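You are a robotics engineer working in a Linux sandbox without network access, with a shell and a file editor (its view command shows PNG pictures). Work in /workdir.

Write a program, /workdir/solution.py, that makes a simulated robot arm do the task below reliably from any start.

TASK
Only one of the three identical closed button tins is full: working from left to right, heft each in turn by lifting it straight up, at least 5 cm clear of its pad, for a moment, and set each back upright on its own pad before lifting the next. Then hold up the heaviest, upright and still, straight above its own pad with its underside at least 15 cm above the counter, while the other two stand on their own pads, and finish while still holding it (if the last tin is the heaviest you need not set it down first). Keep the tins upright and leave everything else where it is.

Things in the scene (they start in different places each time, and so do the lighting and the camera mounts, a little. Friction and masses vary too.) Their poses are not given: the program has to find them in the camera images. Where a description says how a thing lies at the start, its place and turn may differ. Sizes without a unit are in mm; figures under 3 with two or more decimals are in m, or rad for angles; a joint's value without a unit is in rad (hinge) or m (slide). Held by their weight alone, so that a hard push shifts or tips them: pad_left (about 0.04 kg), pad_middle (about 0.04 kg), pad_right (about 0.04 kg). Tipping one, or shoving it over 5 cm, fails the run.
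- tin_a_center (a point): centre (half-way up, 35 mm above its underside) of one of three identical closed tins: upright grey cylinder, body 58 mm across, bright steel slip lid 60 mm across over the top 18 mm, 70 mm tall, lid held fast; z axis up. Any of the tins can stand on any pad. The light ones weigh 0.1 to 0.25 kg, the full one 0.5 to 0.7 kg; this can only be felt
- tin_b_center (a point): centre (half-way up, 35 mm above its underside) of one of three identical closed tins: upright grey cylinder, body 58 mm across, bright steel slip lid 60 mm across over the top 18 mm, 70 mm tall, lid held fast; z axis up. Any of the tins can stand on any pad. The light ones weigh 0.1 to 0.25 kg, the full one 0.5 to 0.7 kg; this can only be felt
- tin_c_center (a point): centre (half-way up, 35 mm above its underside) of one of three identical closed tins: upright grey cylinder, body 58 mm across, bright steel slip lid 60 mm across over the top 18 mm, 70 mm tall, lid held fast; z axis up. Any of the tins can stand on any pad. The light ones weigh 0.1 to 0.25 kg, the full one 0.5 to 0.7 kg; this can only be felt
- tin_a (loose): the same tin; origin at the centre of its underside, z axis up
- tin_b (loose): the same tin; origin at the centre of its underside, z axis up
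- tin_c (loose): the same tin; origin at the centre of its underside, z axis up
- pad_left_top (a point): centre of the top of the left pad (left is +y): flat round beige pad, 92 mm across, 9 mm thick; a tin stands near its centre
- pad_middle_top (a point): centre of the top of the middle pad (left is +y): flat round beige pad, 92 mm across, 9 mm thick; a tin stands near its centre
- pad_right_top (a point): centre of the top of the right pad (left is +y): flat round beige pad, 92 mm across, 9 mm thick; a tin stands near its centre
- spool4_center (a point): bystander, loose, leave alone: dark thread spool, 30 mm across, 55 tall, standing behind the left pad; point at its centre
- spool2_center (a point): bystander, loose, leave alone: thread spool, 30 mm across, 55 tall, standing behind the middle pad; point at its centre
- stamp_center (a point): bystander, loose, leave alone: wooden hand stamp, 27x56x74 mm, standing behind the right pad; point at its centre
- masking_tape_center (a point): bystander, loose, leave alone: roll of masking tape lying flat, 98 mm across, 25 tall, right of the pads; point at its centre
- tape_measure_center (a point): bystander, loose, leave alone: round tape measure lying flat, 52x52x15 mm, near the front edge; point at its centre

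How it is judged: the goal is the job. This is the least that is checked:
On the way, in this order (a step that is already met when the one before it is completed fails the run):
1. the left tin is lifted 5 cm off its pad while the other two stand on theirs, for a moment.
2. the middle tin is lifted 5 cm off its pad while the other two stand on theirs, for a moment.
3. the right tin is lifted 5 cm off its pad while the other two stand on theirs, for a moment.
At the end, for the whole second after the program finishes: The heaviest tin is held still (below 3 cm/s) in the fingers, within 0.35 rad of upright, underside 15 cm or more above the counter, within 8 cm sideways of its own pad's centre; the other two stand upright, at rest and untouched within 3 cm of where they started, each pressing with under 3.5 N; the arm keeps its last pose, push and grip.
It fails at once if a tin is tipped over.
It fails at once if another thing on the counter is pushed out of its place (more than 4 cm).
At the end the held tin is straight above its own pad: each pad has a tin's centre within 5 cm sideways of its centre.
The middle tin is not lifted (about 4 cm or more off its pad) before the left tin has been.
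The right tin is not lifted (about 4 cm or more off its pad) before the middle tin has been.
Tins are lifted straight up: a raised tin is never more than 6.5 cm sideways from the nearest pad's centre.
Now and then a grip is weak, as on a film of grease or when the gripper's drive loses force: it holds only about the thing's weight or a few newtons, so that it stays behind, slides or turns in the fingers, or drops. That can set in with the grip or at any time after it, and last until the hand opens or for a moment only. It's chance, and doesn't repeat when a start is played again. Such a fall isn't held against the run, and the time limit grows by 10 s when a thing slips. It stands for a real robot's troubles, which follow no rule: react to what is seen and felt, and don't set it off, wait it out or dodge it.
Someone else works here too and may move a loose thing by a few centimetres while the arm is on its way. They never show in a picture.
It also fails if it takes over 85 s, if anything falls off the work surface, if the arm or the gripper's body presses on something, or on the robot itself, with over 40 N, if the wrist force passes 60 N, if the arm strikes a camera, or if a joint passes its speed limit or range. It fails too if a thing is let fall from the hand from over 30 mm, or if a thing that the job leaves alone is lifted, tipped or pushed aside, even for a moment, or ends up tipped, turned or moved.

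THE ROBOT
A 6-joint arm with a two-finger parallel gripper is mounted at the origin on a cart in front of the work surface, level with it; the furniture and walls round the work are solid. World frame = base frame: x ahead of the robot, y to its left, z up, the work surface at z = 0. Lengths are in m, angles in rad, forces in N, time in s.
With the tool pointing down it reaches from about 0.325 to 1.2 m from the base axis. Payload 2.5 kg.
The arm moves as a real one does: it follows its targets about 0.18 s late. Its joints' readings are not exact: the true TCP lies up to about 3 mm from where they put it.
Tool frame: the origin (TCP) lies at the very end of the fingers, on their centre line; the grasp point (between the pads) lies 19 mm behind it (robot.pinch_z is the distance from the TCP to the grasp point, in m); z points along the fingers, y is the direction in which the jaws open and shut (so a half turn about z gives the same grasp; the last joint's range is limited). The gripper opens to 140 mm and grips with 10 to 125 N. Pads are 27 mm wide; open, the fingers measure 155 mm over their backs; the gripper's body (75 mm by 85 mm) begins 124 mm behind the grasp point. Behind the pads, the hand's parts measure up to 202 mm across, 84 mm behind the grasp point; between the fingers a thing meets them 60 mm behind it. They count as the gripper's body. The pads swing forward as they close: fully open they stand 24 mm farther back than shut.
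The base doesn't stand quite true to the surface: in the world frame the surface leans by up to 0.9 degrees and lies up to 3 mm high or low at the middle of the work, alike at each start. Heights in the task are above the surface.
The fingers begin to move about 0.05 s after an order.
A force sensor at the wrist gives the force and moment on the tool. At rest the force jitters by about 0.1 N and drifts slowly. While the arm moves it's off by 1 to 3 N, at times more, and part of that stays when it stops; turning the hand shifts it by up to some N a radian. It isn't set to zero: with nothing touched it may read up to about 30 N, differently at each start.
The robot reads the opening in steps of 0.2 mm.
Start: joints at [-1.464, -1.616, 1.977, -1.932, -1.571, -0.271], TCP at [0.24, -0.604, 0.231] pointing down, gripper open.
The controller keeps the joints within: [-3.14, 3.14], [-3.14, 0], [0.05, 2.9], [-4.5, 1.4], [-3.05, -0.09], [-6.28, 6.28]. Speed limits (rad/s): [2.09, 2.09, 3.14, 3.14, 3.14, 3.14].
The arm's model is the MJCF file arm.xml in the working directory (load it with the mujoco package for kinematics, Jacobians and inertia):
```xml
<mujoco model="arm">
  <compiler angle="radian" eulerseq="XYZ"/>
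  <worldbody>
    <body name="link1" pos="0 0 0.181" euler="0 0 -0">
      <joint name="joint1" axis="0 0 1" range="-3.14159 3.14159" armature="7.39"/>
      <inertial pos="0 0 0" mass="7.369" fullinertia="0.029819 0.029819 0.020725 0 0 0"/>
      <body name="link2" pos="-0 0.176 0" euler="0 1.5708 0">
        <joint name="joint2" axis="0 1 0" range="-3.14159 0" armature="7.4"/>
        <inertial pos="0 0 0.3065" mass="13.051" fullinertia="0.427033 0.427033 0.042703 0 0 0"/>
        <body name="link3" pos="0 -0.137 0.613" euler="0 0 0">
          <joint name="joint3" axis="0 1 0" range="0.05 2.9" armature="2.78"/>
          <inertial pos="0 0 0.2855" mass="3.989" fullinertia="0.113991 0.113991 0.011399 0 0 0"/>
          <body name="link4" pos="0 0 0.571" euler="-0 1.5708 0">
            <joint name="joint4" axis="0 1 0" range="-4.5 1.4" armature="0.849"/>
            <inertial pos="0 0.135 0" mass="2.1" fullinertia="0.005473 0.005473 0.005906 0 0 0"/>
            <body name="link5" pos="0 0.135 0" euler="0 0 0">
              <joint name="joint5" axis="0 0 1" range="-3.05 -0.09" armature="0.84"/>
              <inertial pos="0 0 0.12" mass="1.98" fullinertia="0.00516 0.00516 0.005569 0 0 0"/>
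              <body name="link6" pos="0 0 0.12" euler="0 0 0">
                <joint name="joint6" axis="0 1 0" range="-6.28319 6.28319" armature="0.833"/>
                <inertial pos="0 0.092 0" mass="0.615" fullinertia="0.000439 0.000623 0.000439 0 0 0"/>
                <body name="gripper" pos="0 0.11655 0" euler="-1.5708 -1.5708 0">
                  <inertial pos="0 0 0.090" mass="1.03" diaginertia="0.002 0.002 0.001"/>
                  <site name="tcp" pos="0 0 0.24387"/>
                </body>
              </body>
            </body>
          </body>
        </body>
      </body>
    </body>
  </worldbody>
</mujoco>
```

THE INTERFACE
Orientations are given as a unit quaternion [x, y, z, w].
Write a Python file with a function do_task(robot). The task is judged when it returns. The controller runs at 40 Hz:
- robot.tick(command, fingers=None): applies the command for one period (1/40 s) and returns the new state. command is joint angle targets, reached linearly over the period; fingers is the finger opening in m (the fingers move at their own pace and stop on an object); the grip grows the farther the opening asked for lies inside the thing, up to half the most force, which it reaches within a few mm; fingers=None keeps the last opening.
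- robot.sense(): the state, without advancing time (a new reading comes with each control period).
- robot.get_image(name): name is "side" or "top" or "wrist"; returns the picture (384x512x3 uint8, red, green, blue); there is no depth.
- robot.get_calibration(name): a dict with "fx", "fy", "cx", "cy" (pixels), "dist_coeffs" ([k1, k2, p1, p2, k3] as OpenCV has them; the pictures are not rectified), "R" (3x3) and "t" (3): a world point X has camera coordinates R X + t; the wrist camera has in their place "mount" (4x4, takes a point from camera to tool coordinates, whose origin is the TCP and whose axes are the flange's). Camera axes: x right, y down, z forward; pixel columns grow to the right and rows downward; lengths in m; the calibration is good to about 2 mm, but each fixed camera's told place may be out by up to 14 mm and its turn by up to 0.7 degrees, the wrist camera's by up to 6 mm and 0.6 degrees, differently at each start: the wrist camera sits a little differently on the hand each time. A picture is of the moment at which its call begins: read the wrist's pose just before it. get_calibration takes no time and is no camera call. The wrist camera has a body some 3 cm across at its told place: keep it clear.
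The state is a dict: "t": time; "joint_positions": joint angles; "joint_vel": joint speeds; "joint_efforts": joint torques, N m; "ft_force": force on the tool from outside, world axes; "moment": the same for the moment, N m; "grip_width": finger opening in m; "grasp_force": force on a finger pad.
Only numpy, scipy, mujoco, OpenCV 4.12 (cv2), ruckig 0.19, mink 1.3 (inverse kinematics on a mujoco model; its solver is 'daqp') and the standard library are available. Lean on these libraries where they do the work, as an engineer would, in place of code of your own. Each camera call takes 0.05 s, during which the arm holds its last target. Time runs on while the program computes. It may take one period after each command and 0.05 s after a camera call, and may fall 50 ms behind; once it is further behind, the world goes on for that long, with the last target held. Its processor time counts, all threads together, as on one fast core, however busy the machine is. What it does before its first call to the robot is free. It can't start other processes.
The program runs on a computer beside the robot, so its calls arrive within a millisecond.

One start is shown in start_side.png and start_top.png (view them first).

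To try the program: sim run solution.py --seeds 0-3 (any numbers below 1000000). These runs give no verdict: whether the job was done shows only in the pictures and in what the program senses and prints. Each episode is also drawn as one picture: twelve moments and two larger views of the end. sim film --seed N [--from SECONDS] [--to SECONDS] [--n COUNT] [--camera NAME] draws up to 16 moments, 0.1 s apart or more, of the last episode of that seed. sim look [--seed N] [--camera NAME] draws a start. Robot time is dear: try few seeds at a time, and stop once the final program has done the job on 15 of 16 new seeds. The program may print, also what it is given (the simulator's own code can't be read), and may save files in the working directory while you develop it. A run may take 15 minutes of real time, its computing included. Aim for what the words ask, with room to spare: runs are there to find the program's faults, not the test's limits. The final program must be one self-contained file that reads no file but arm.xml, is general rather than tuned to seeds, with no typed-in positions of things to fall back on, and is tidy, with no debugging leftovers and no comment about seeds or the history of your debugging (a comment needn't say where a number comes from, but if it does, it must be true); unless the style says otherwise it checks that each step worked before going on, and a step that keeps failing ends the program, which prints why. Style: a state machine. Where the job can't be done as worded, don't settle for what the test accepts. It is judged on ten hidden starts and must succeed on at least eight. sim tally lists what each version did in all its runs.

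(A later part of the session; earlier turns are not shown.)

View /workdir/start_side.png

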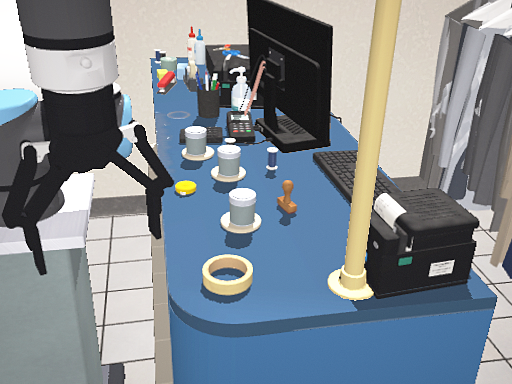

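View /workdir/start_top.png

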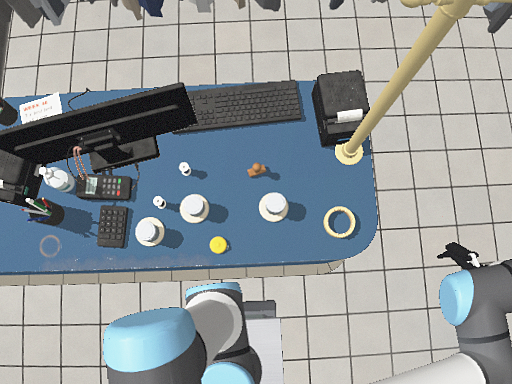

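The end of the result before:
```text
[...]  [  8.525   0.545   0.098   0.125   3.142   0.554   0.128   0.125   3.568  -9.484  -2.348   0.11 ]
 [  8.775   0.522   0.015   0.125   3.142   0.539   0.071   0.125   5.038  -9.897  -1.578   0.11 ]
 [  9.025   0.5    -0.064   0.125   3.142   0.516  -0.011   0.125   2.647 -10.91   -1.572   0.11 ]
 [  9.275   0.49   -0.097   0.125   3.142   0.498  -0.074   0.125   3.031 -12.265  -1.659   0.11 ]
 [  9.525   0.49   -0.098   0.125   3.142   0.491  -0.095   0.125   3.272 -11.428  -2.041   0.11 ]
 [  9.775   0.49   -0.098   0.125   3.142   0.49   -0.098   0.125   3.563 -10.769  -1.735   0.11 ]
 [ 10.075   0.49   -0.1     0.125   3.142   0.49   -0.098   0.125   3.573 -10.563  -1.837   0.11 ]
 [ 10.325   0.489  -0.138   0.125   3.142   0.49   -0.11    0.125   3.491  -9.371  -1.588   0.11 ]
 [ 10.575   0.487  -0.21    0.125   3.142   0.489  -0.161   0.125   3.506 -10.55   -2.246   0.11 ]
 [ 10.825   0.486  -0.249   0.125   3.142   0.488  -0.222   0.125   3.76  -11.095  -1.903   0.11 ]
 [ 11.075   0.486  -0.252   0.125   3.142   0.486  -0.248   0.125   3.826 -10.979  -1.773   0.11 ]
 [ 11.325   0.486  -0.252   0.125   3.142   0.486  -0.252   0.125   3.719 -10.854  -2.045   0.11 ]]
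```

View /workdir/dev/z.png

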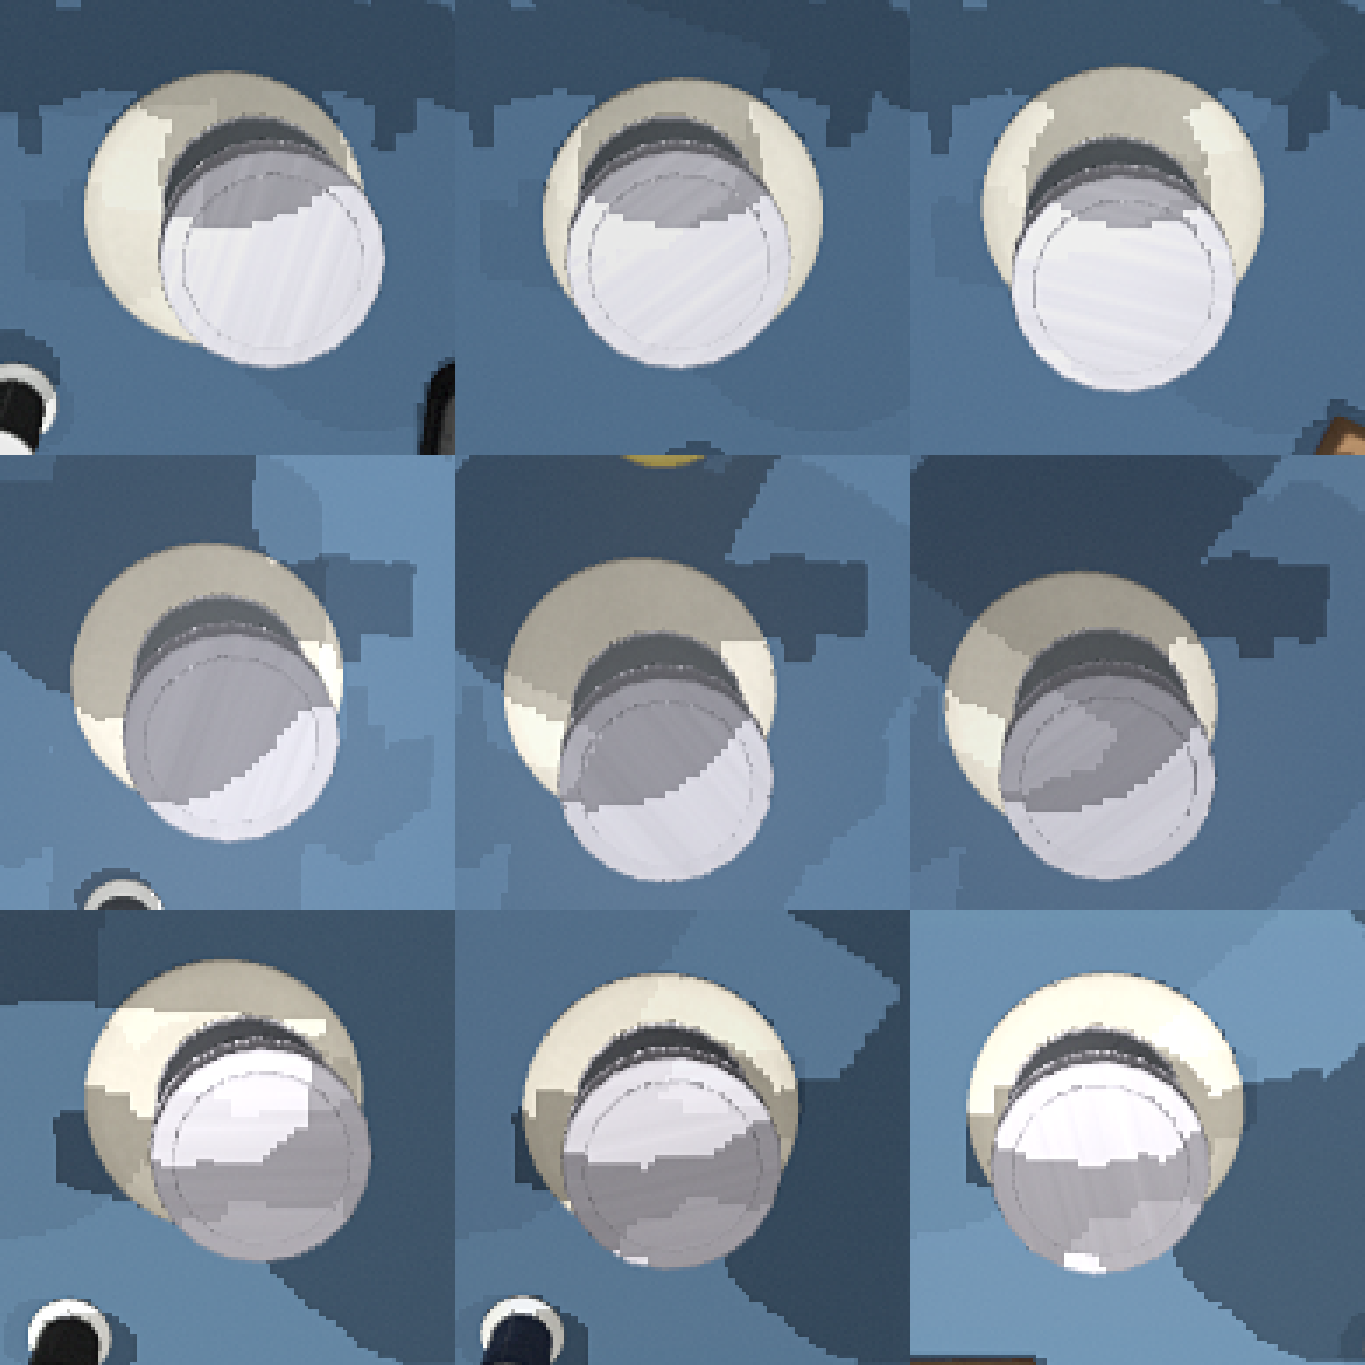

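```bash
cd /workdir; cat > solution.py <<'E'
"""Heft three tins from left to right, then hold up the heaviest.

The top camera finds the tins roughly. The wrist camera, whose mount is first
refined from views at several turns of the hand, guides each grasp and watches
the tin in the fingers. The wrist force sensor weighs and feels the set-down.

A hand pose is (x, y, z, yaw) of the TCP with the fingers pointing down.
"""
from dataclasses import dataclass, field
from enum import Enum, auto

import cv2
import mink
import mujoco
import numpy as np
from ruckig import InputParameter, OutputParameter, Result, Ruckig, Synchronization
from scipy.optimize import least_squares
from scipy.spatial.transform import Rotation

DT = 1 / 40

# Sizes of the things (m).
TIN_RADIUS = 0.029
TIN_HEIGHT = 0.070
LID_RADIUS = 0.030
PAD_RADIUS = 0.046
PAD_HEIGHT = 0.009
BYSTANDER_HEIGHT = 0.055

# Hand heights (m): relative to a standing tin's lid, and lifts from the grasp.
SURVEY_ABOVE_LID = 0.11
HOVER_ABOVE_LID = 0.04
GRASP_BELOW_LID = 0.050
HEFT_LIFT = 0.072
SHOW_LIFT = 0.170

# This yaw keeps the wrist camera on the robot's side, away from the furniture.
WORK_YAW = np.pi
OPEN_WIDTH = 0.105
GRIP_WIDTH = 0.048

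# Speeds (m/s).
TRAVEL_SPEED = 0.35
DESCENT_SPEED = 0.08
CARRY_SPEED = 0.10
CREEP_SPEED = 0.008

# Forces (N).
FULL_WEIGHT = 3.7       # between the heaviest light tin and the lightest full one
CLEAR_MARGIN = 1.5      # lead over the other tins that settles the choice
FIRM_GRIP = 20.0
BUMP_FORCE = 7.0
TOUCH_FORCE = 3.0

SLIP_DISTANCE = 0.005
LOOK_PERIOD = 0.2
MAX_SETBACKS = 6        # per tin
MAX_HEFTS = 3           # per tin


class TaskError(Exception):
    """The job cannot go on; the message says why."""


# ---------------------------------------------------------------- vision

class View:
    """A picture with its camera's intrinsics and pose (camera to world)."""

    def __init__(self, image, calibration, pose):
        self.image, self.calibration, self.pose = image, calibration, pose
        self.origin = pose[:3, 3]

    def plan(self, centre, half, step):
        """Resample the level square about a 3D point; rows run along x, columns along y."""
        c = self.calibration
        intrinsics = np.array([[c["fx"], 0, c["cx"]], [0, c["fy"], c["cy"]], [0, 0, 1]])
        corner = np.asarray(centre) - [half, half, 0] - self.origin
        to_camera = self.pose[:3, :3].T @ np.column_stack([[0, step, 0], [step, 0, 0], corner])
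        size = 2 * round(half / step) + 1
        maps = cv2.initUndistortRectifyMap(intrinsics, c["dist_coeffs"], np.linalg.inv(to_camera),
                                           np.eye(3), (size, size), cv2.CV_32FC1)
        return cv2.remap(self.image, *maps, cv2.INTER_LINEAR)

    def at_height(self, point, z):
        """Slide a point along its line of sight to the height z."""
        ray = point - self.origin
        return self.origin + ray * (z - self.origin[2]) / ray[2]


def counter_mask(image):
    hue, saturation, _ = cv2.split(cv2.cvtColor(image, cv2.COLOR_RGB2HSV))
    return (saturation > 60) & (hue > 90) & (hue < 120)


def find_tins(view):
    """Rough xy of the three tins, left first: pale discs ringed by counter within reach."""
    half, step = 0.45, 0.003
    centre = np.array([0.65, 0.0, TIN_HEIGHT / 2])
    plan = view.plan(centre, half, step)
    _, saturation, value = cv2.split(cv2.cvtColor(plan, cv2.COLOR_RGB2HSV))
    pale = (saturation < 70) & (value > 90)
    radius = np.hypot(*np.mgrid[-24:25, -24:25]) * step

    def share(mask, kernel):
        return cv2.filter2D(mask.astype(np.float32), -1, kernel / kernel.sum())

    score = (share(pale, radius < PAD_RADIUS - step)
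             * share(counter_mask(plan), (radius > 1.2 * PAD_RADIUS) & (radius < 1.5 * PAD_RADIUS)))
    found = []
    for _ in range(3):
        _, best, _, (col, row) = cv2.minMaxLoc(score)
        if best < 0.55:
            return None
        found.append(centre[:2] - half + step * np.array([row, col]))
        cv2.circle(score, (col, row), round(2 * PAD_RADIUS / step), 0, -1)
    return sorted(found, key=lambda xy: -xy[1])


def fit_rim(view, guess, radius, reach, contrast):
    """Fit a level circle within `reach` of the 3D guess to the edge of a bright disc.

    `contrast(red, green, blue)` makes the disc brighter than its surroundings.
    Returns the centre in the guess's plane, the radius it appears to have
    there, and the share of the rim that lies on the circle.
    """
    step, band = 0.001, 4
    half = round(reach + radius + 0.008, 3)
    picture = contrast(*cv2.split(view.plan(guess, half, step).astype(np.float32)))
    picture = cv2.GaussianBlur(picture, (0, 0), 0.8)
    size, middle = radius / step, half / step

    # Coarse: correlate edge directions with a ring's inward normals.
    gradient = np.dstack([cv2.Sobel(picture, -1, 0, 1), cv2.Sobel(picture, -1, 1, 0)]) / 8
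    gradient /= np.linalg.norm(gradient, axis=2, keepdims=True) + 6
    span = round(size) + band
    offsets = np.dstack(np.mgrid[-span:span + 1, -span:span + 1])
    distance = np.linalg.norm(offsets, axis=2, keepdims=True) + 1e-6
    ring = -offsets / distance * np.exp(-0.5 * ((distance - size) / 1.5) ** 2)
    votes = cv2.matchTemplate(gradient, ring.astype(np.float32), cv2.TM_CCORR)
    circle = np.r_[np.add(cv2.minMaxLoc(votes)[3][::-1], span), size]

    # Fine: robust fit to the steepest fall along each spoke.
    angles = np.linspace(0, 2 * np.pi, 90, endpoint=False)
    spokes = np.column_stack([np.cos(angles), np.sin(angles)])
    for width in (band, band / 2):
        radii = circle[2] + np.arange(-width, width + 0.1, 0.25)
        samples = (circle[:2] + spokes[:, None] * radii[:, None]).astype(np.float32)
        profiles = cv2.remap(picture, samples[..., 1], samples[..., 0], cv2.INTER_CUBIC)
        fall = profiles[:, :-4] - profiles[:, 4:]
        peak = fall.argmax(axis=1)
        sharp = (fall.max(axis=1) > 3) & (peak > 0) & (peak < fall.shape[1] - 1)
        if sharp.sum() < 15:
            return guess, radius, 0.0
        edge = (circle[:2] + spokes * radii[peak + 2, None])[sharp]
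        fit = least_squares(lambda c: np.linalg.norm(edge - c[:2], axis=1) - c[2], circle,
                            loss="cauchy", f_scale=0.5, max_nfev=12)
        circle = fit.x
    centre = guess + np.r_[(circle[:2] - middle) * step, 0]
    return centre, circle[2] * step, np.sum(np.abs(fit.fun) < 1.0) / len(angles)


def find_lid(view, guess, reach):
    """3D centre of a lid near the guess, its depth taken from its apparent size, or None."""
    centre, radius, support = fit_rim(view, guess, LID_RADIUS, reach,
                                      lambda r, g, b: np.minimum(r, b) + 1.5 * (r + b - 2 * g))
    if support < 0.55 or abs(radius / LID_RADIUS - 1) > 0.15:
        return None
    return view.origin + (centre - view.origin) * LID_RADIUS / radius


def find_pad(view, lid):
    """xy of the pad under a standing tin, from the part of its rim that shows, or None."""
    centre, radius, support = fit_rim(view, lid - [0, 0, TIN_HEIGHT], PAD_RADIUS, 0.05,
                                      lambda r, g, b: 4 * np.clip(r - b, -30, 20))
    if support < 0.35 or abs(radius / PAD_RADIUS - 1) > 0.08:
        return None
    return centre[:2]


def choose_yaw(view, lid, pad):
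    """The yaw nearest to WORK_YAW at which both fingers come down clear of other things."""
    half, step, enough = 0.12, 0.002, 0.02
    centre = np.r_[lid[:2], lid[2] - TIN_HEIGHT - PAD_HEIGHT + BYSTANDER_HEIGHT]
    plan = view.plan(centre, half, step)
    own_fingers = plan.max(axis=2) < 40
    occupied = (~counter_mask(plan) & ~own_fingers).astype(np.uint8)

    def cell(xy):
        return np.rint((xy - centre[:2] + half) / step).astype(int)

    for point, radius in ((lid, LID_RADIUS + 0.008), (np.r_[pad, lid[2] - TIN_HEIGHT], PAD_RADIUS)):
        row, col = cell(view.at_height(point, centre[2])[:2])
        cv2.circle(occupied, (int(col), int(row)), round(radius / step), 0, -1)
    occupied = cv2.morphologyEx(occupied, cv2.MORPH_OPEN, np.ones((3, 3), np.uint8))
    room = cv2.distanceTransform(1 - occupied, cv2.DIST_L2, 5) * step
    footprint = np.array([[x, side * (OPEN_WIDTH / 2 + depth)] for x in (-0.014, 0, 0.014)
                          for depth in (0, 0.012) for side in (-1, 1)])

    def merit(turn):
        rotation = Rotation.from_euler("z", WORK_YAW + turn).as_matrix()[:2, :2]
        rows, cols = cell(lid[:2] + footprint @ rotation.T).T
        return min(room[rows, cols].min(), enough) - 0.006 * abs(turn)

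    return WORK_YAW + max(np.radians(np.arange(-30, 31, 10)), key=merit)


def refine_mount(mount, sightings, lids):
    """Adjust the wrist camera's mount and the lids' places so that all sightings agree.

    A sighting is (tin index, tool pose, lid centre in camera coordinates).
    Returns the mount, the lid centres and the median miss in m.
    """
    def unpack(x):
        change = np.eye(4)
        change[:3, :3], change[:3, 3] = Rotation.from_rotvec(x[3:6]).as_matrix(), x[:3]
        return mount @ change, lids + x[6:].reshape(-1, 3)

    def misses(x):
        camera, places = unpack(x)
        rows = []
        for index, tool, seen in sightings:
            pose = tool @ camera
            expected = (places[index] - pose[:3, 3]) @ pose[:3, :3]
            rows.append([*(expected[:2] * seen[2] / expected[2] - seen[:2]),
                         (expected[2] - seen[2]) / 8])
        return np.array(rows)

    spread = np.r_[[0.004] * 3, [0.007] * 3, [0.1, 0.1, 0.005] * len(lids)]
    fit = least_squares(lambda x: np.r_[misses(x).ravel() / 0.0005, x / spread],
                        np.zeros(len(spread)), x_scale=spread, loss="soft_l1", max_nfev=30)
    return *unpack(fit.x), np.median(np.linalg.norm(misses(fit.x), axis=1))


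# ---------------------------------------------------------------- motion

class Arm:
    """Jerk-limited straight moves of the downward-pointing hand, and its senses."""

    def __init__(self, robot):
        model = mujoco.MjModel.from_xml_path("arm.xml")
        self.commanded, self.measured = mink.Configuration(model), mink.Configuration(model)
        self.ik_task = mink.FrameTask("tcp", "site", position_cost=1.0, orientation_cost=1.0)
        self.limits = [mink.ConfigurationLimit(model)]
        self.planner, self.plan, self.step = Ruckig(4, DT), InputParameter(4), OutputParameter(4)
        self.plan.synchronization = Synchronization.Phase

        self.robot = robot
        self.state = robot.sense()
        self.fingers = OPEN_WIDTH
        self.calibration = robot.get_calibration("wrist")
        self.mount = np.array(self.calibration["mount"])
        self.commanded.update(self.state["joint_positions"])
        tool = self.tool()
        self.plan.current_position = [*tool[:3, 3], np.arctan2(tool[1, 0], tool[0, 0])]

    @property
    def setpoint(self):
        return np.array(self.plan.current_position)

    def tool(self):
        """Measured tool pose as a 4x4 matrix."""
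        self.measured.update(self.robot.sense()["joint_positions"])
        return self.measured.get_transform_frame_to_world("tcp", "site").as_matrix()

    def look(self):
        """A wrist view and the tool pose from which it was taken."""
        tool = self.tool()
        return View(self.robot.get_image("wrist"), self.calibration, tool @ self.mount), tool

    def tick(self):
        pose = self.setpoint
        rotation = mink.SO3.from_z_radians(pose[3]) @ mink.SO3.from_x_radians(np.pi)
        self.ik_task.set_target(mink.SE3.from_rotation_and_translation(rotation, pose[:3]))
        for _ in range(2):
            velocity = mink.solve_ik(self.commanded, [self.ik_task], DT, "daqp",
                                     damping=1e-6, limits=self.limits)
            self.commanded.integrate_inplace(velocity, DT)
        self.state = self.robot.tick(self.commanded.q, self.fingers)

    def move(self, target, speed, stop_if=None):
        """Drive the setpoint to the target. Returns False if `stop_if` broke the move off."""
        acceleration = 0.9 if speed > CARRY_SPEED else 0.4
        self.plan.target_position = list(target)
        self.plan.max_velocity = [speed] * 3 + [1.6]
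        self.plan.max_acceleration = [acceleration] * 3 + [4.0]
        self.plan.max_jerk = [8 * acceleration] * 3 + [30.0]
        while True:
            result = self.planner.update(self.plan, self.step)
            self.step.pass_to_input(self.plan)
            self.tick()
            if stop_if is not None and stop_if():
                self.halt()
                return False
            if result != Result.Working:
                return True

    def halt(self):
        """Stop where the arm is, rather than at the setpoint it is trailing."""
        self.plan.current_position = [*self.tool()[:3, 3], self.setpoint[3]]
        self.plan.current_velocity = self.plan.current_acceleration = [0.0] * 4
        self.tick()

    def wait(self, seconds, stop_if=None):
        """Hold the setpoint. Returns False if `stop_if` broke the wait off."""
        for _ in range(round(seconds / DT)):
            self.tick()
            if stop_if is not None and stop_if():
                return False
        return True

    def go(self, target, speed, stop_if=None):
        """Move, then let the trailing arm come to rest; stops early as `move` does."""
        if not self.move(target, speed, stop_if):
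            return False
        if self.wait(0.35, stop_if):
            return True
        self.halt()
        return False

    def mean_force(self, seconds):
        readings = []
        for _ in range(round(seconds / DT)):
            self.tick()
            readings.append(self.state["ft_force"])
        return np.mean(readings, axis=0)


# ---------------------------------------------------------------- the job

class State(Enum):
    FIND = auto()
    CALIBRATE = auto()
    AIM = auto()
    DESCEND = auto()
    GRASP = auto()
    HEFT = auto()
    SET_DOWN = auto()
    RELEASE = auto()
    CHOOSE = auto()
    SHOW = auto()
    DONE = auto()


@dataclass
class Tin:
    name: str
    lid: np.ndarray                 # centre of the lid's top when the tin stands on its pad
    pad: np.ndarray = None          # xy of its pad
    weights: list = field(default_factory=list)
    setbacks: int = 0

    @property
    def weight(self):
        return np.mean(self.weights)

    @property
    def seat(self):
        """The xy nearest to the tin's own at which its base is wholly on the pad."""
        offset = self.lid[:2] - self.pad
        slack = PAD_RADIUS - TIN_RADIUS
        return self.pad + offset * slack / max(np.linalg.norm(offset), slack)


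class Job:
    """State machine: each state is the method of that name and returns the next state."""

    def __init__(self, robot):
        self.arm = Arm(robot)
        self.robot = robot
        self.tins = []
        self.tin = None             # the tin being worked on
        self.yaw = WORK_YAW
        self.grasp_z = None         # hand height at which the held tin stood
        self.empty_force = None     # force reading with nothing in the fingers
        self.hold = None            # lid relative to the TCP when grasped
        self.slip = np.zeros(3)     # how far the lid has moved in the hand since
        self.lid_misses = 0
        self.last_look = -np.inf

    def run(self):
        state = State.FIND
        while state is not State.DONE:
            state = getattr(self, state.name.lower())()

    # ---- helpers

    def say(self, text):
        print(f"[{self.arm.state['t']:5.1f} s] {text}")

    def setback(self, reason, next_state):
        """Count a failed step against the current tin, and give up if there are too many."""
        self.say(f"{self.tin.name} tin: {reason}")
        self.tin.setbacks += 1
        if self.tin.setbacks > MAX_SETBACKS and next_state is not State.SET_DOWN:
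            raise TaskError(f"the {self.tin.name} tin keeps giving trouble: {reason}")
        return next_state

    def over_tin(self, height):
        return np.r_[self.tin.lid + [0, 0, height], self.yaw]

    def at_height(self, z):
        pose = self.arm.setpoint
        pose[2] = z
        return pose

    def rise_clear(self):
        """Go straight up until the open fingers are above the tins."""
        z = self.tin.lid[2] + HOVER_ABOVE_LID
        if self.arm.setpoint[2] < z - 0.01:
            self.arm.move(self.at_height(z), TRAVEL_SPEED / 2)

    def locate(self, view, reach):
        """Update the standing tin's xy from a view. Returns how far it moved, or None."""
        lid = find_lid(view, self.tin.lid, reach)
        if lid is None or abs(lid[2] - self.tin.lid[2]) > 0.02:
            return None
        before, self.tin.lid = self.tin.lid, view.at_height(lid, self.tin.lid[2])
        return np.linalg.norm(self.tin.lid - before)

    def off_axis(self):
        return np.linalg.norm(self.tin.lid[:2] - self.arm.setpoint[:2])

    def look_due(self):
        if self.arm.state["t"] - self.last_look < LOOK_PERIOD:
            return False
        self.last_look = self.arm.state["t"]
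        return True

    def lid_in_hand(self, expected):
        """The held lid's place relative to the TCP, or None."""
        view, tool = self.arm.look()
        lid = find_lid(view, tool[:3, 3] + expected, 0.02)
        return None if lid is None else lid - tool[:3, 3]

    def track_slip(self):
        lid = self.lid_in_hand(self.hold + self.slip)
        self.lid_misses = self.lid_misses + 1 if lid is None else 0
        if lid is not None:
            self.slip = lid - self.hold

    def hand_empty(self):
        return self.arm.state["grip_width"] < 2 * TIN_RADIUS - 0.006

    def grip_failing(self):
        """True if the tin is felt or seen to be leaving its place in the fingers."""
        if self.hand_empty() or self.arm.state["grasp_force"] < FIRM_GRIP:
            return True
        if self.look_due():
            self.track_slip()
        return self.lid_misses >= 2 or np.linalg.norm(self.slip) > SLIP_DISTANCE

    def weigh(self, seconds):
        """Weight of the tin in the resting hand, or None if the grip fails meanwhile."""
        readings = []
        for _ in range(round(seconds / DT)):
            self.arm.tick()
            if self.grip_failing():
                return None
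            readings.append(self.empty_force[2] - self.arm.state["ft_force"][2])
        self.track_slip()
        if self.lid_misses or self.grip_failing():
            return None
        return np.median(readings)

    def heaviest(self):
        """The full tin, once all are hefted and their weights leave no doubt."""
        if not all(tin.weights for tin in self.tins):
            return None
        _, second, first = sorted(self.tins, key=lambda tin: tin.weight)
        lead = first.weight - second.weight
        if lead > CLEAR_MARGIN and first.weight > FULL_WEIGHT:
            return first
        return None

    # ---- states

    def find(self):
        """Find the three tins in the top camera."""
        calibration = self.robot.get_calibration("top")
        pose = np.eye(4)
        pose[:3, :3], pose[:3, 3] = calibration["R"].T, -calibration["R"].T @ calibration["t"]
        for _ in range(3):
            places = find_tins(View(self.robot.get_image("top"), calibration, pose))
            if places is not None:
                self.tins = [Tin(name, np.r_[xy, PAD_HEIGHT + TIN_HEIGHT])
                             for name, xy in zip(("left", "middle", "right"), places)]
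                return State.CALIBRATE
            self.arm.wait(0.3)
        raise TaskError("the top camera does not show three tins on pads")

    def calibrate(self):
        """Look at the lids from several turns of the hand to refine the camera's mount."""
        arm = self.arm
        lids = np.array([tin.lid for tin in self.tins])
        station = lids[1] + [-0.03, 0, SURVEY_ABOVE_LID]
        for turns in ((-np.pi, -np.pi / 2, 0), (-0.9 * np.pi, -0.4 * np.pi, 0.1)):
            sightings = []
            for turn in turns:
                arm.go(np.r_[station, WORK_YAW + turn], TRAVEL_SPEED)
                view, tool = arm.look()
                for index, guess in enumerate(lids):
                    lid = find_lid(view, guess, 0.05)
                    if lid is not None:
                        sightings.append((index, tool, (lid - view.origin) @ view.pose[:3, :3]))
            counts = np.bincount([index for index, _, _ in sightings], minlength=3)
            if counts.max() < len(turns):
                continue
            mount, places, miss = refine_mount(arm.mount, sightings, lids)
            if miss < 0.0015 and np.linalg.norm(mount[:3, 3] - arm.mount[:3, 3]) < 0.013:
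                arm.mount = mount
                for tin, place in zip(self.tins, places):
                    tin.lid = place
                return State.CHOOSE
        raise TaskError("the wrist camera's views of the lids do not agree")

    def choose(self):
        """Next tin: left to right, then the heaviest, or a second heft if in doubt."""
        waiting = [tin for tin in self.tins if not tin.weights]
        self.tin = waiting[0] if waiting else self.heaviest()
        if self.tin is None:
            self.tin = min(self.tins, key=lambda tin: (len(tin.weights), -tin.weight))
            if len(self.tin.weights) >= MAX_HEFTS:
                raise TaskError("no tin is clearly heavier than the others")
        self.yaw = WORK_YAW
        return State.AIM

    def aim(self):
        """Hover over the tin, find it and its pad, and turn the jaws clear of its neighbours."""
        tin = self.tin
        self.rise_clear()
        self.arm.go(self.over_tin(HOVER_ABOVE_LID), TRAVEL_SPEED)
        view, _ = self.arm.look()
        if self.locate(view, 0.06) is None:
            self.arm.go(self.over_tin(SURVEY_ABOVE_LID), TRAVEL_SPEED)
            self.locate(self.arm.look()[0], 0.07)
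            return self.setback("no upright lid seen from above", State.AIM)
        if self.off_axis() > 0.015:
            return self.setback("not where it was last seen", State.AIM)
        pad = find_pad(view, tin.lid)
        if pad is not None:
            tin.pad = pad
        if tin.pad is None:
            self.yaw = WORK_YAW + 0.4 * (-1) ** tin.setbacks
            return self.setback("its pad is not seen", State.AIM)
        self.yaw = choose_yaw(view, tin.lid, tin.pad)
        self.arm.move(self.over_tin(HOVER_ABOVE_LID - 0.01), TRAVEL_SPEED)
        return State.DESCEND

    def descend(self):
        """Lower the open fingers round the tin, watching it and feeling for a bump."""
        arm = self.arm
        free = arm.mean_force(0.15)

        def disturbed():
            if np.linalg.norm(arm.state["ft_force"] - free) > BUMP_FORCE:
                return True
            if self.look_due():
                self.locate(arm.look()[0], 0.05)
            return self.off_axis() > 0.01

        if not arm.go(self.over_tin(-GRASP_BELOW_LID), DESCENT_SPEED, disturbed):
            return self.setback("it moved, or the fingers bumped, on the way down", State.AIM)
        if self.locate(arm.look()[0], 0.03) is None or self.off_axis() > 0.01:
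            return self.setback("it is not between the fingers", State.AIM)
        if self.off_axis() > 0.0015:
            arm.go(self.over_tin(-GRASP_BELOW_LID), DESCENT_SPEED)
        return State.GRASP

    def grasp(self):
        """Zero the scale, close on the tin and note where it sits in the hand."""
        arm = self.arm
        self.empty_force = arm.mean_force(0.25)
        for width in np.r_[np.linspace(OPEN_WIDTH, 0.07, 6), np.linspace(0.07, GRIP_WIDTH, 14)]:
            arm.fingers = width
            arm.tick()
        arm.wait(0.3)
        self.grasp_z = arm.setpoint[2]
        self.slip, self.lid_misses = np.zeros(3), 0
        self.hold = self.lid_in_hand(np.array([0, 0, GRASP_BELOW_LID]))
        if (abs(arm.state["grip_width"] - 2 * LID_RADIUS) > 0.005
                or arm.state["grasp_force"] < FIRM_GRIP):
            return self.setback("no firm grip", State.RELEASE)
        if self.hold is None or np.linalg.norm(self.hold[:2]) > 0.008:
            return self.setback("not seen centred in the fingers", State.RELEASE)
        return State.SHOW if self.tin is self.heaviest() else State.HEFT

    def heft(self):
        """Lift the tin straight up and weigh it."""
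        lifted = self.arm.go(self.at_height(self.grasp_z + HEFT_LIFT), CARRY_SPEED,
                             self.grip_failing)
        weight = self.weigh(0.6) if lifted else None
        if weight is None:
            return self.setback("the grip failed while hefting", State.SET_DOWN)
        self.tin.weights.append(weight)
        self.say(f"{self.tin.name} tin weighs {weight:.1f} N")
        return State.SHOW if self.tin is self.heaviest() else State.SET_DOWN

    def show(self):
        """Hold the heaviest tin up over its pad, and check that it stays and is heavy."""
        target = np.r_[self.tin.seat, self.grasp_z + SHOW_LIFT, self.yaw]
        lifted = self.arm.go(target, CARRY_SPEED, self.grip_failing)
        weight = self.weigh(0.6) if lifted else None
        if weight is None:
            return self.setback("the grip failed while holding it up", State.SET_DOWN)
        self.tin.weights.append(weight)
        if self.tin is not self.heaviest():
            return self.setback(f"now it weighs only {weight:.1f} N", State.SET_DOWN)
        self.say(f"holding up the {self.tin.name} tin, {weight:.1f} N")
        return State.DONE

    def set_down(self):
        """Lower the tin until the pad bears it, allowing for any slip in the fingers."""
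        arm = self.arm
        hanging = arm.state["ft_force"][2]

        def floor():
            """Hand height at which the tin should meet the pad."""
            return self.grasp_z + max(0.0, -self.slip[2])

        def pushed(force):
            return arm.state["ft_force"][2] - hanging > force

        def interrupted():
            if self.hand_empty() or pushed(BUMP_FORCE):
                return True
            if self.look_due():
                self.track_slip()
            return floor() > target[2] - 0.002

        self.track_slip()
        while not self.hand_empty() and arm.setpoint[2] > floor() + 0.008:
            xy = self.tin.seat if arm.setpoint[2] > floor() + 0.03 else arm.setpoint[:2]
            target = np.r_[xy, floor() + 0.006, self.yaw]
            if not arm.go(target, CARRY_SPEED, interrupted) and pushed(BUMP_FORCE):
                break
        if self.hand_empty():
            return self.setback("it dropped out of the fingers", State.RELEASE)
        self.tin.lid[:2] = arm.setpoint[:2]
        arm.go(self.at_height(floor() - PAD_HEIGHT / 2), CREEP_SPEED,
               lambda: pushed(TOUCH_FORCE) or self.hand_empty())
        return State.RELEASE

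    def release(self):
        """Open, back off, and check that the tin stands on its pad."""
        arm, tin = self.arm, self.tin
        for width in np.linspace(arm.state["grip_width"] - 0.004, 0.07, 8):
            arm.fingers = width
            arm.tick()
        arm.fingers = OPEN_WIDTH
        if arm.wait(1.5, lambda: arm.state["grip_width"] > OPEN_WIDTH - 0.005):
            raise TaskError("the fingers do not open")
        self.rise_clear()
        arm.wait(0.2)
        view, _ = arm.look()
        if self.locate(view, 0.06) is None:
            return self.setback("not seen standing after the release", State.AIM)
        pad = find_pad(view, tin.lid)
        if pad is not None:
            tin.pad = pad
        if np.linalg.norm(tin.lid[:2] - tin.seat) > 0.006:
            return self.setback("it stands too far from its pad's centre", State.AIM)
        return State.CHOOSE


def do_task(robot):
    cv2.setNumThreads(1)
    job = Job(robot)
    try:
        job.run()
    except TaskError as error:
        job.say(f"stopped: {error}")
E
cat > dev/off.py <<'E'
import sys;sys.path.insert(0,'.')
from solution import *
import pickle,glob,time
np.set_printoptions(precision=1,suppress=True,linewidth=200)
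cv2.setNumThreads(1)
for f in sorted(glob.glob('dev/r_*')):
    d=pickle.load(open(f,'rb'));c=d['ct'];P=np.eye(4);P[:3,:3]=c['R'].T;P[:3,3]=-c['R'].T@c['t']
    t=time.time();pl=find_tins(View(d['top'],c,P));print(np.array(pl)*1e3,time.time()-t)
    lids=np.array([np.r_[p,.079] for p in pl]);S=[];M=d['c']['mount']
    for k,(T,im) in enumerate(d['rec']):
        v=View(im,d['c'],T@M)
        for i,g in enumerate(lids):
            t=time.time();r=fit_rim(v,g,.03,.05,lambda r, g, b: np.minimum(r, b) + 1.5 * (r + b - 2 * g));t=time.time()-t
            l=find_lid(v,g,.05);print(k,i,r[0]*1e3,round(r[1]*1e3,2),round(r[2],2),None if l is None else l*1e3,round(t,3))
            if l is not None and k<3:S.append((i,T,(l-v.origin)@v.pose[:3,:3]))
    t=time.time();M2,pl,miss=refine_mount(M,S,lids);print('cal',time.time()-t,(M2-M)[:3,3]*1e3,np.degrees(Rotation.from_matrix(M[:3,:3].T@M2[:3,:3]).as_rotvec()),miss,'\n',pl*1e3)
    for i in range(3):
        T,im=d['rec'][3+i];v=View(im,d['c'],T@M2);l=find_lid(v,pl[i],.06);l2=v.at_height(l,pl[i][2])
        r=fit_rim(v,l2-[0,0,.07],.046,.05,lambda r, g, b: 4 * np.clip(r - b, -30, 20))
        print(' hover',(l-pl[i])*1e3,(l2-pl[i])*1e3,'pad',(r[0]-l2)*1e3,r[1:],np.degrees(choose_yaw(v,l2,r[0][:2])))
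E
python dev/off.py
```

```text
[[ 479.  222.]
 [ 491.   21.]
 [ 545. -237.]] 0.029506921768188477
0 0 [479. 222.  79.] 30.0 0.0 None 0.006
0 1 [495.9  20.   79. ] 29.58 1.0 [495.4  23.   73.8] 0.012
0 2 [ 555.  -237.8   79. ] 29.5 0.94 [ 555.4 -238.6   72.8] 0.01
1 0 [482.6 203.3  79. ] 38.33 0.49 None 0.011
1 1 [499.   21.8  79. ] 29.37 0.96 [499.8  20.6  71.7] 0.01
1 2 [ 558.5 -237.4   79. ] 30.08 0.62 [ 558.3 -236.6   79.9] 0.011
2 0 [481.7 238.3  79. ] 29.45 1.0 [482.9 242.9  72.6] 0.01
2 1 [499.3  23.9  79. ] 29.95 0.68 [499.4  23.9  78.5] 0.011
2 2 [ 558.4 -234.9   79. ] 29.95 1.0 [ 558.6 -235.2   78.5] 0.01
3 0 [481.8 241.2  79. ] 29.39 0.98 [483.6 241.7  73.4] 0.01
3 1 [498.5  25.4  79. ] 29.73 1.0 [499.4  23.7  76.5] 0.009
3 2 [ 545. -237.   79.] 30.0 0.0 None 0.005
4 0 [481.2 238.8  79. ] 29.61 0.64 [482.1 241.8  75.4] 0.009
4 1 [498.   24.4  79. ] 29.44 0.93 [499.6  24.6  73.8] 0.01
4 2 [ 558.  -235.4   79. ] 30.24 0.58 [ 556.8 -233.4   81.2] 0.009
5 0 [479. 222.  79.] 30.0 0.0 None 0.005
5 1 [493.7 -30.8  79. ] 33.67 0.3 None 0.013
5 2 [ 556.8 -234.1   79. ] 29.57 1.0 [ 558.1 -234.    75.1] 0.01
cal 0.04732656478881836 [ 0.7 -1.1 -2.3] [ 0.2 -0.   0.2] 0.0003428962273182561 
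 [[ 481.8  240.7   76.4]
 [ 498.2   22.9   78. ]
 [ 556.7 -237.3   79.1]]
 hover [ 0.4 -0.2 -1. ] [ 0.1 -0.3  0. ] pad [  4.4  -9.4 -70. ] (np.float64(0.04668138139712178), np.float64(0.7111111111111111)) 210.0
 hover [ 0.   0.6 -2.4] [-0.7  0.4 -0. ] pad [  6.5   4.8 -70. ] (np.float64(0.04648001693888357), np.float64(0.7888888888888889)) 180.0
 hover [-0.1  2.  -1.9] [-0.7  1.9 -0. ] pad [ -4.3   2.6 -70. ] (np.float64(0.046255827613950154), np.float64(0.7555555555555555)) 180.0
[[ 431.  153.]
 [ 491.  -54.]
 [ 578. -231.]] 0.018956661224365234
0 0 [449.3 137.9  79. ] 28.51 0.34 None 0.011
0 1 [518.9 -54.7  79. ] 28.81 0.99 [518.4 -49.1  64. ] 0.011
0 2 [ 604.7 -231.3   79. ] 28.78 0.93 [ 607.9 -233.    63.5] 0.011
1 0 [444.8 160.   79. ] 28.48 0.97 [443.9 164.3  60.6] 0.01
1 1 [517.9 -46.4  79. ] 28.7 0.94 [520.5 -52.1  63.4] 0.011
1 2 [ 576.2 -177.2   79. ] 33.21 0.34 None 0.012
2 0 [442.9 156.4  79. ] 28.65 0.99 [443.9 164.2  62.7] 0.011
2 1 [516.  -49.3  79. ] 28.79 0.88 [520.1 -51.   64.6] 0.012
2 2 [ 602.8 -227.1   79. ] 29.6 0.69 [ 605.2 -230.    74.4] 0.01
3 0 [440.4 162.3  79. ] 28.45 0.81 [445.3 163.1  64.3] 0.011
3 1 [513.9 -43.1  79. ] 29.18 0.74 [518.5 -48.4  71.4] 0.01
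3 2 [ 578. -231.   79.] 30.0 0.0 None 0.005
4 0 [441.4 152.7  79. ] 28.45 0.74 [443.1 164.3  64.4] 0.011
4 1 [514.2 -50.7  79. ] 28.53 0.92 [519.5 -50.2  65.1] 0.01
4 2 [ 563.1 -199.7   79. ] 36.16 0.53 None 0.011
5 0 [431. 153.  79.] 30.0 0.0 None 0.005
5 1 [516.2 -58.2  79. ] 28.48 1.0 [517.1 -48.5  64.6] 0.011
5 2 [ 601.4 -232.4   79. ] 28.71 0.9 [ 606.  -232.1   66.9] 0.01
cal 0.05519223213195801 [-0.5 -0.4 -8.7] [0.1 0.  0.2] 0.0004947425587059033 
 [[ 444.6  163.6   73.1]
 [ 519.2  -50.8   76.2]
 [ 606.3 -232.8   79. ]]
 hover [ 1.  -0.7 -0.4] [ 0.9 -0.7  0. ] pad [  1.3  -4.3 -70. ] (np.float64(0.04658903895857278), np.float64(0.7222222222222222)) 180.0
 hover [ 0.3  0.2 -2. ] [-0.5  0.2  0. ] pad [ -5.9  -6.4 -70. ] (np.float64(0.04635086300918555), np.float64(0.7222222222222222)) 180.0
 hover [-0.2  0.3 -3.4] [-1.5  0.2 -0. ] pad [ -0.1  -7.1 -70. ] (np.float64(0.04628237038019276), np.float64(0.7111111111111111)) 180.0
[[ 557.  144.]
 [ 488.  -96.]
 [ 485. -252.]] 0.014702558517456055
0 0 [510.2  86.9  79. ] 31.81 0.22 None 0.009
0 1 [ 504.3 -101.2   79. ] 28.75 0.98 [503.2 -97.3  63.2] 0.009
0 2 [ 500.8 -259.1   79. ] 29.01 0.86 [ 499.8 -261.4   66.6] 0.007
1 0 [565.1 158.5  79. ] 29.04 1.0 [568.6 161.1  67.6] 0.008
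1 1 [499.8 -88.9  79. ] 28.94 0.99 [501.2 -95.1  66.4] 0.008
1 2 [ 484.8 -243.4   79. ] 30.07 0.31 None 0.007
2 0 [558.1 154.6  79. ] 29.14 0.54 None 0.007
2 1 [492.8 -93.   79. ] 28.94 0.96 [495.4 -96.   66.4] 0.008
2 2 [ 489.3 -250.3   79. ] 29.14 1.0 [ 491.4 -257.4   68.8] 0.008
3 0 [558.  158.1  79. ] 28.76 0.96 [561.4 159.2  67.4] 0.009
3 1 [492.8 -87.4  79. ] 28.81 0.58 [493.4 -96.6  67.9] 0.007
3 2 [ 485. -252.   79.] 30.0 0.0 None 0.004
4 0 [557. 151.  79.] 29.31 0.52 None 0.007
4 1 [492.3 -95.3  79. ] 28.7 0.96 [496.  -94.8  66.8] 0.01
4 2 [ 488.9 -252.    79. ] 28.94 1.0 [ 491.8 -257.3   69.1] 0.008
5 0 [557. 144.  79.] 30.0 0.0 None 0.004
5 1 [492.7 -99.9  79. ] 28.84 1.0 [496.2 -93.5  68.2] 0.008
5 2 [ 489.4 -256.3   79. ] 28.74 0.96 [ 493.  -256.1   67.2] 0.008
cal 0.03898763656616211 [-3.8 -1.4 -7.4] [-0.  -0.  -0.2] 0.00039353909489646876 
 [[ 566.   156.9   76.6]
 [ 499.3  -97.1   76.9]
 [ 496.1 -259.1   76.5]]
 hover [-0.7  0.6 -1.6] [-1.2  0.5 -0. ] pad [  0.3  -7.1 -70. ] (np.float64(0.046582644616749116), np.float64(0.7222222222222222)) 180.0
 hover [ 0.7  0.7 -2.8] [-0.1  0.6  0. ] pad [  2.4  -0.9 -70. ] (np.float64(0.04641601196954156), np.float64(0.7333333333333333)) 180.0
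 hover [ 0.8  1.5 -1.6] [0.3 1.5 0. ] pad [  1.1   3.  -70. ] (np.float64(0.04641732207523756), np.float64(0.7222222222222222)) 200.0
```

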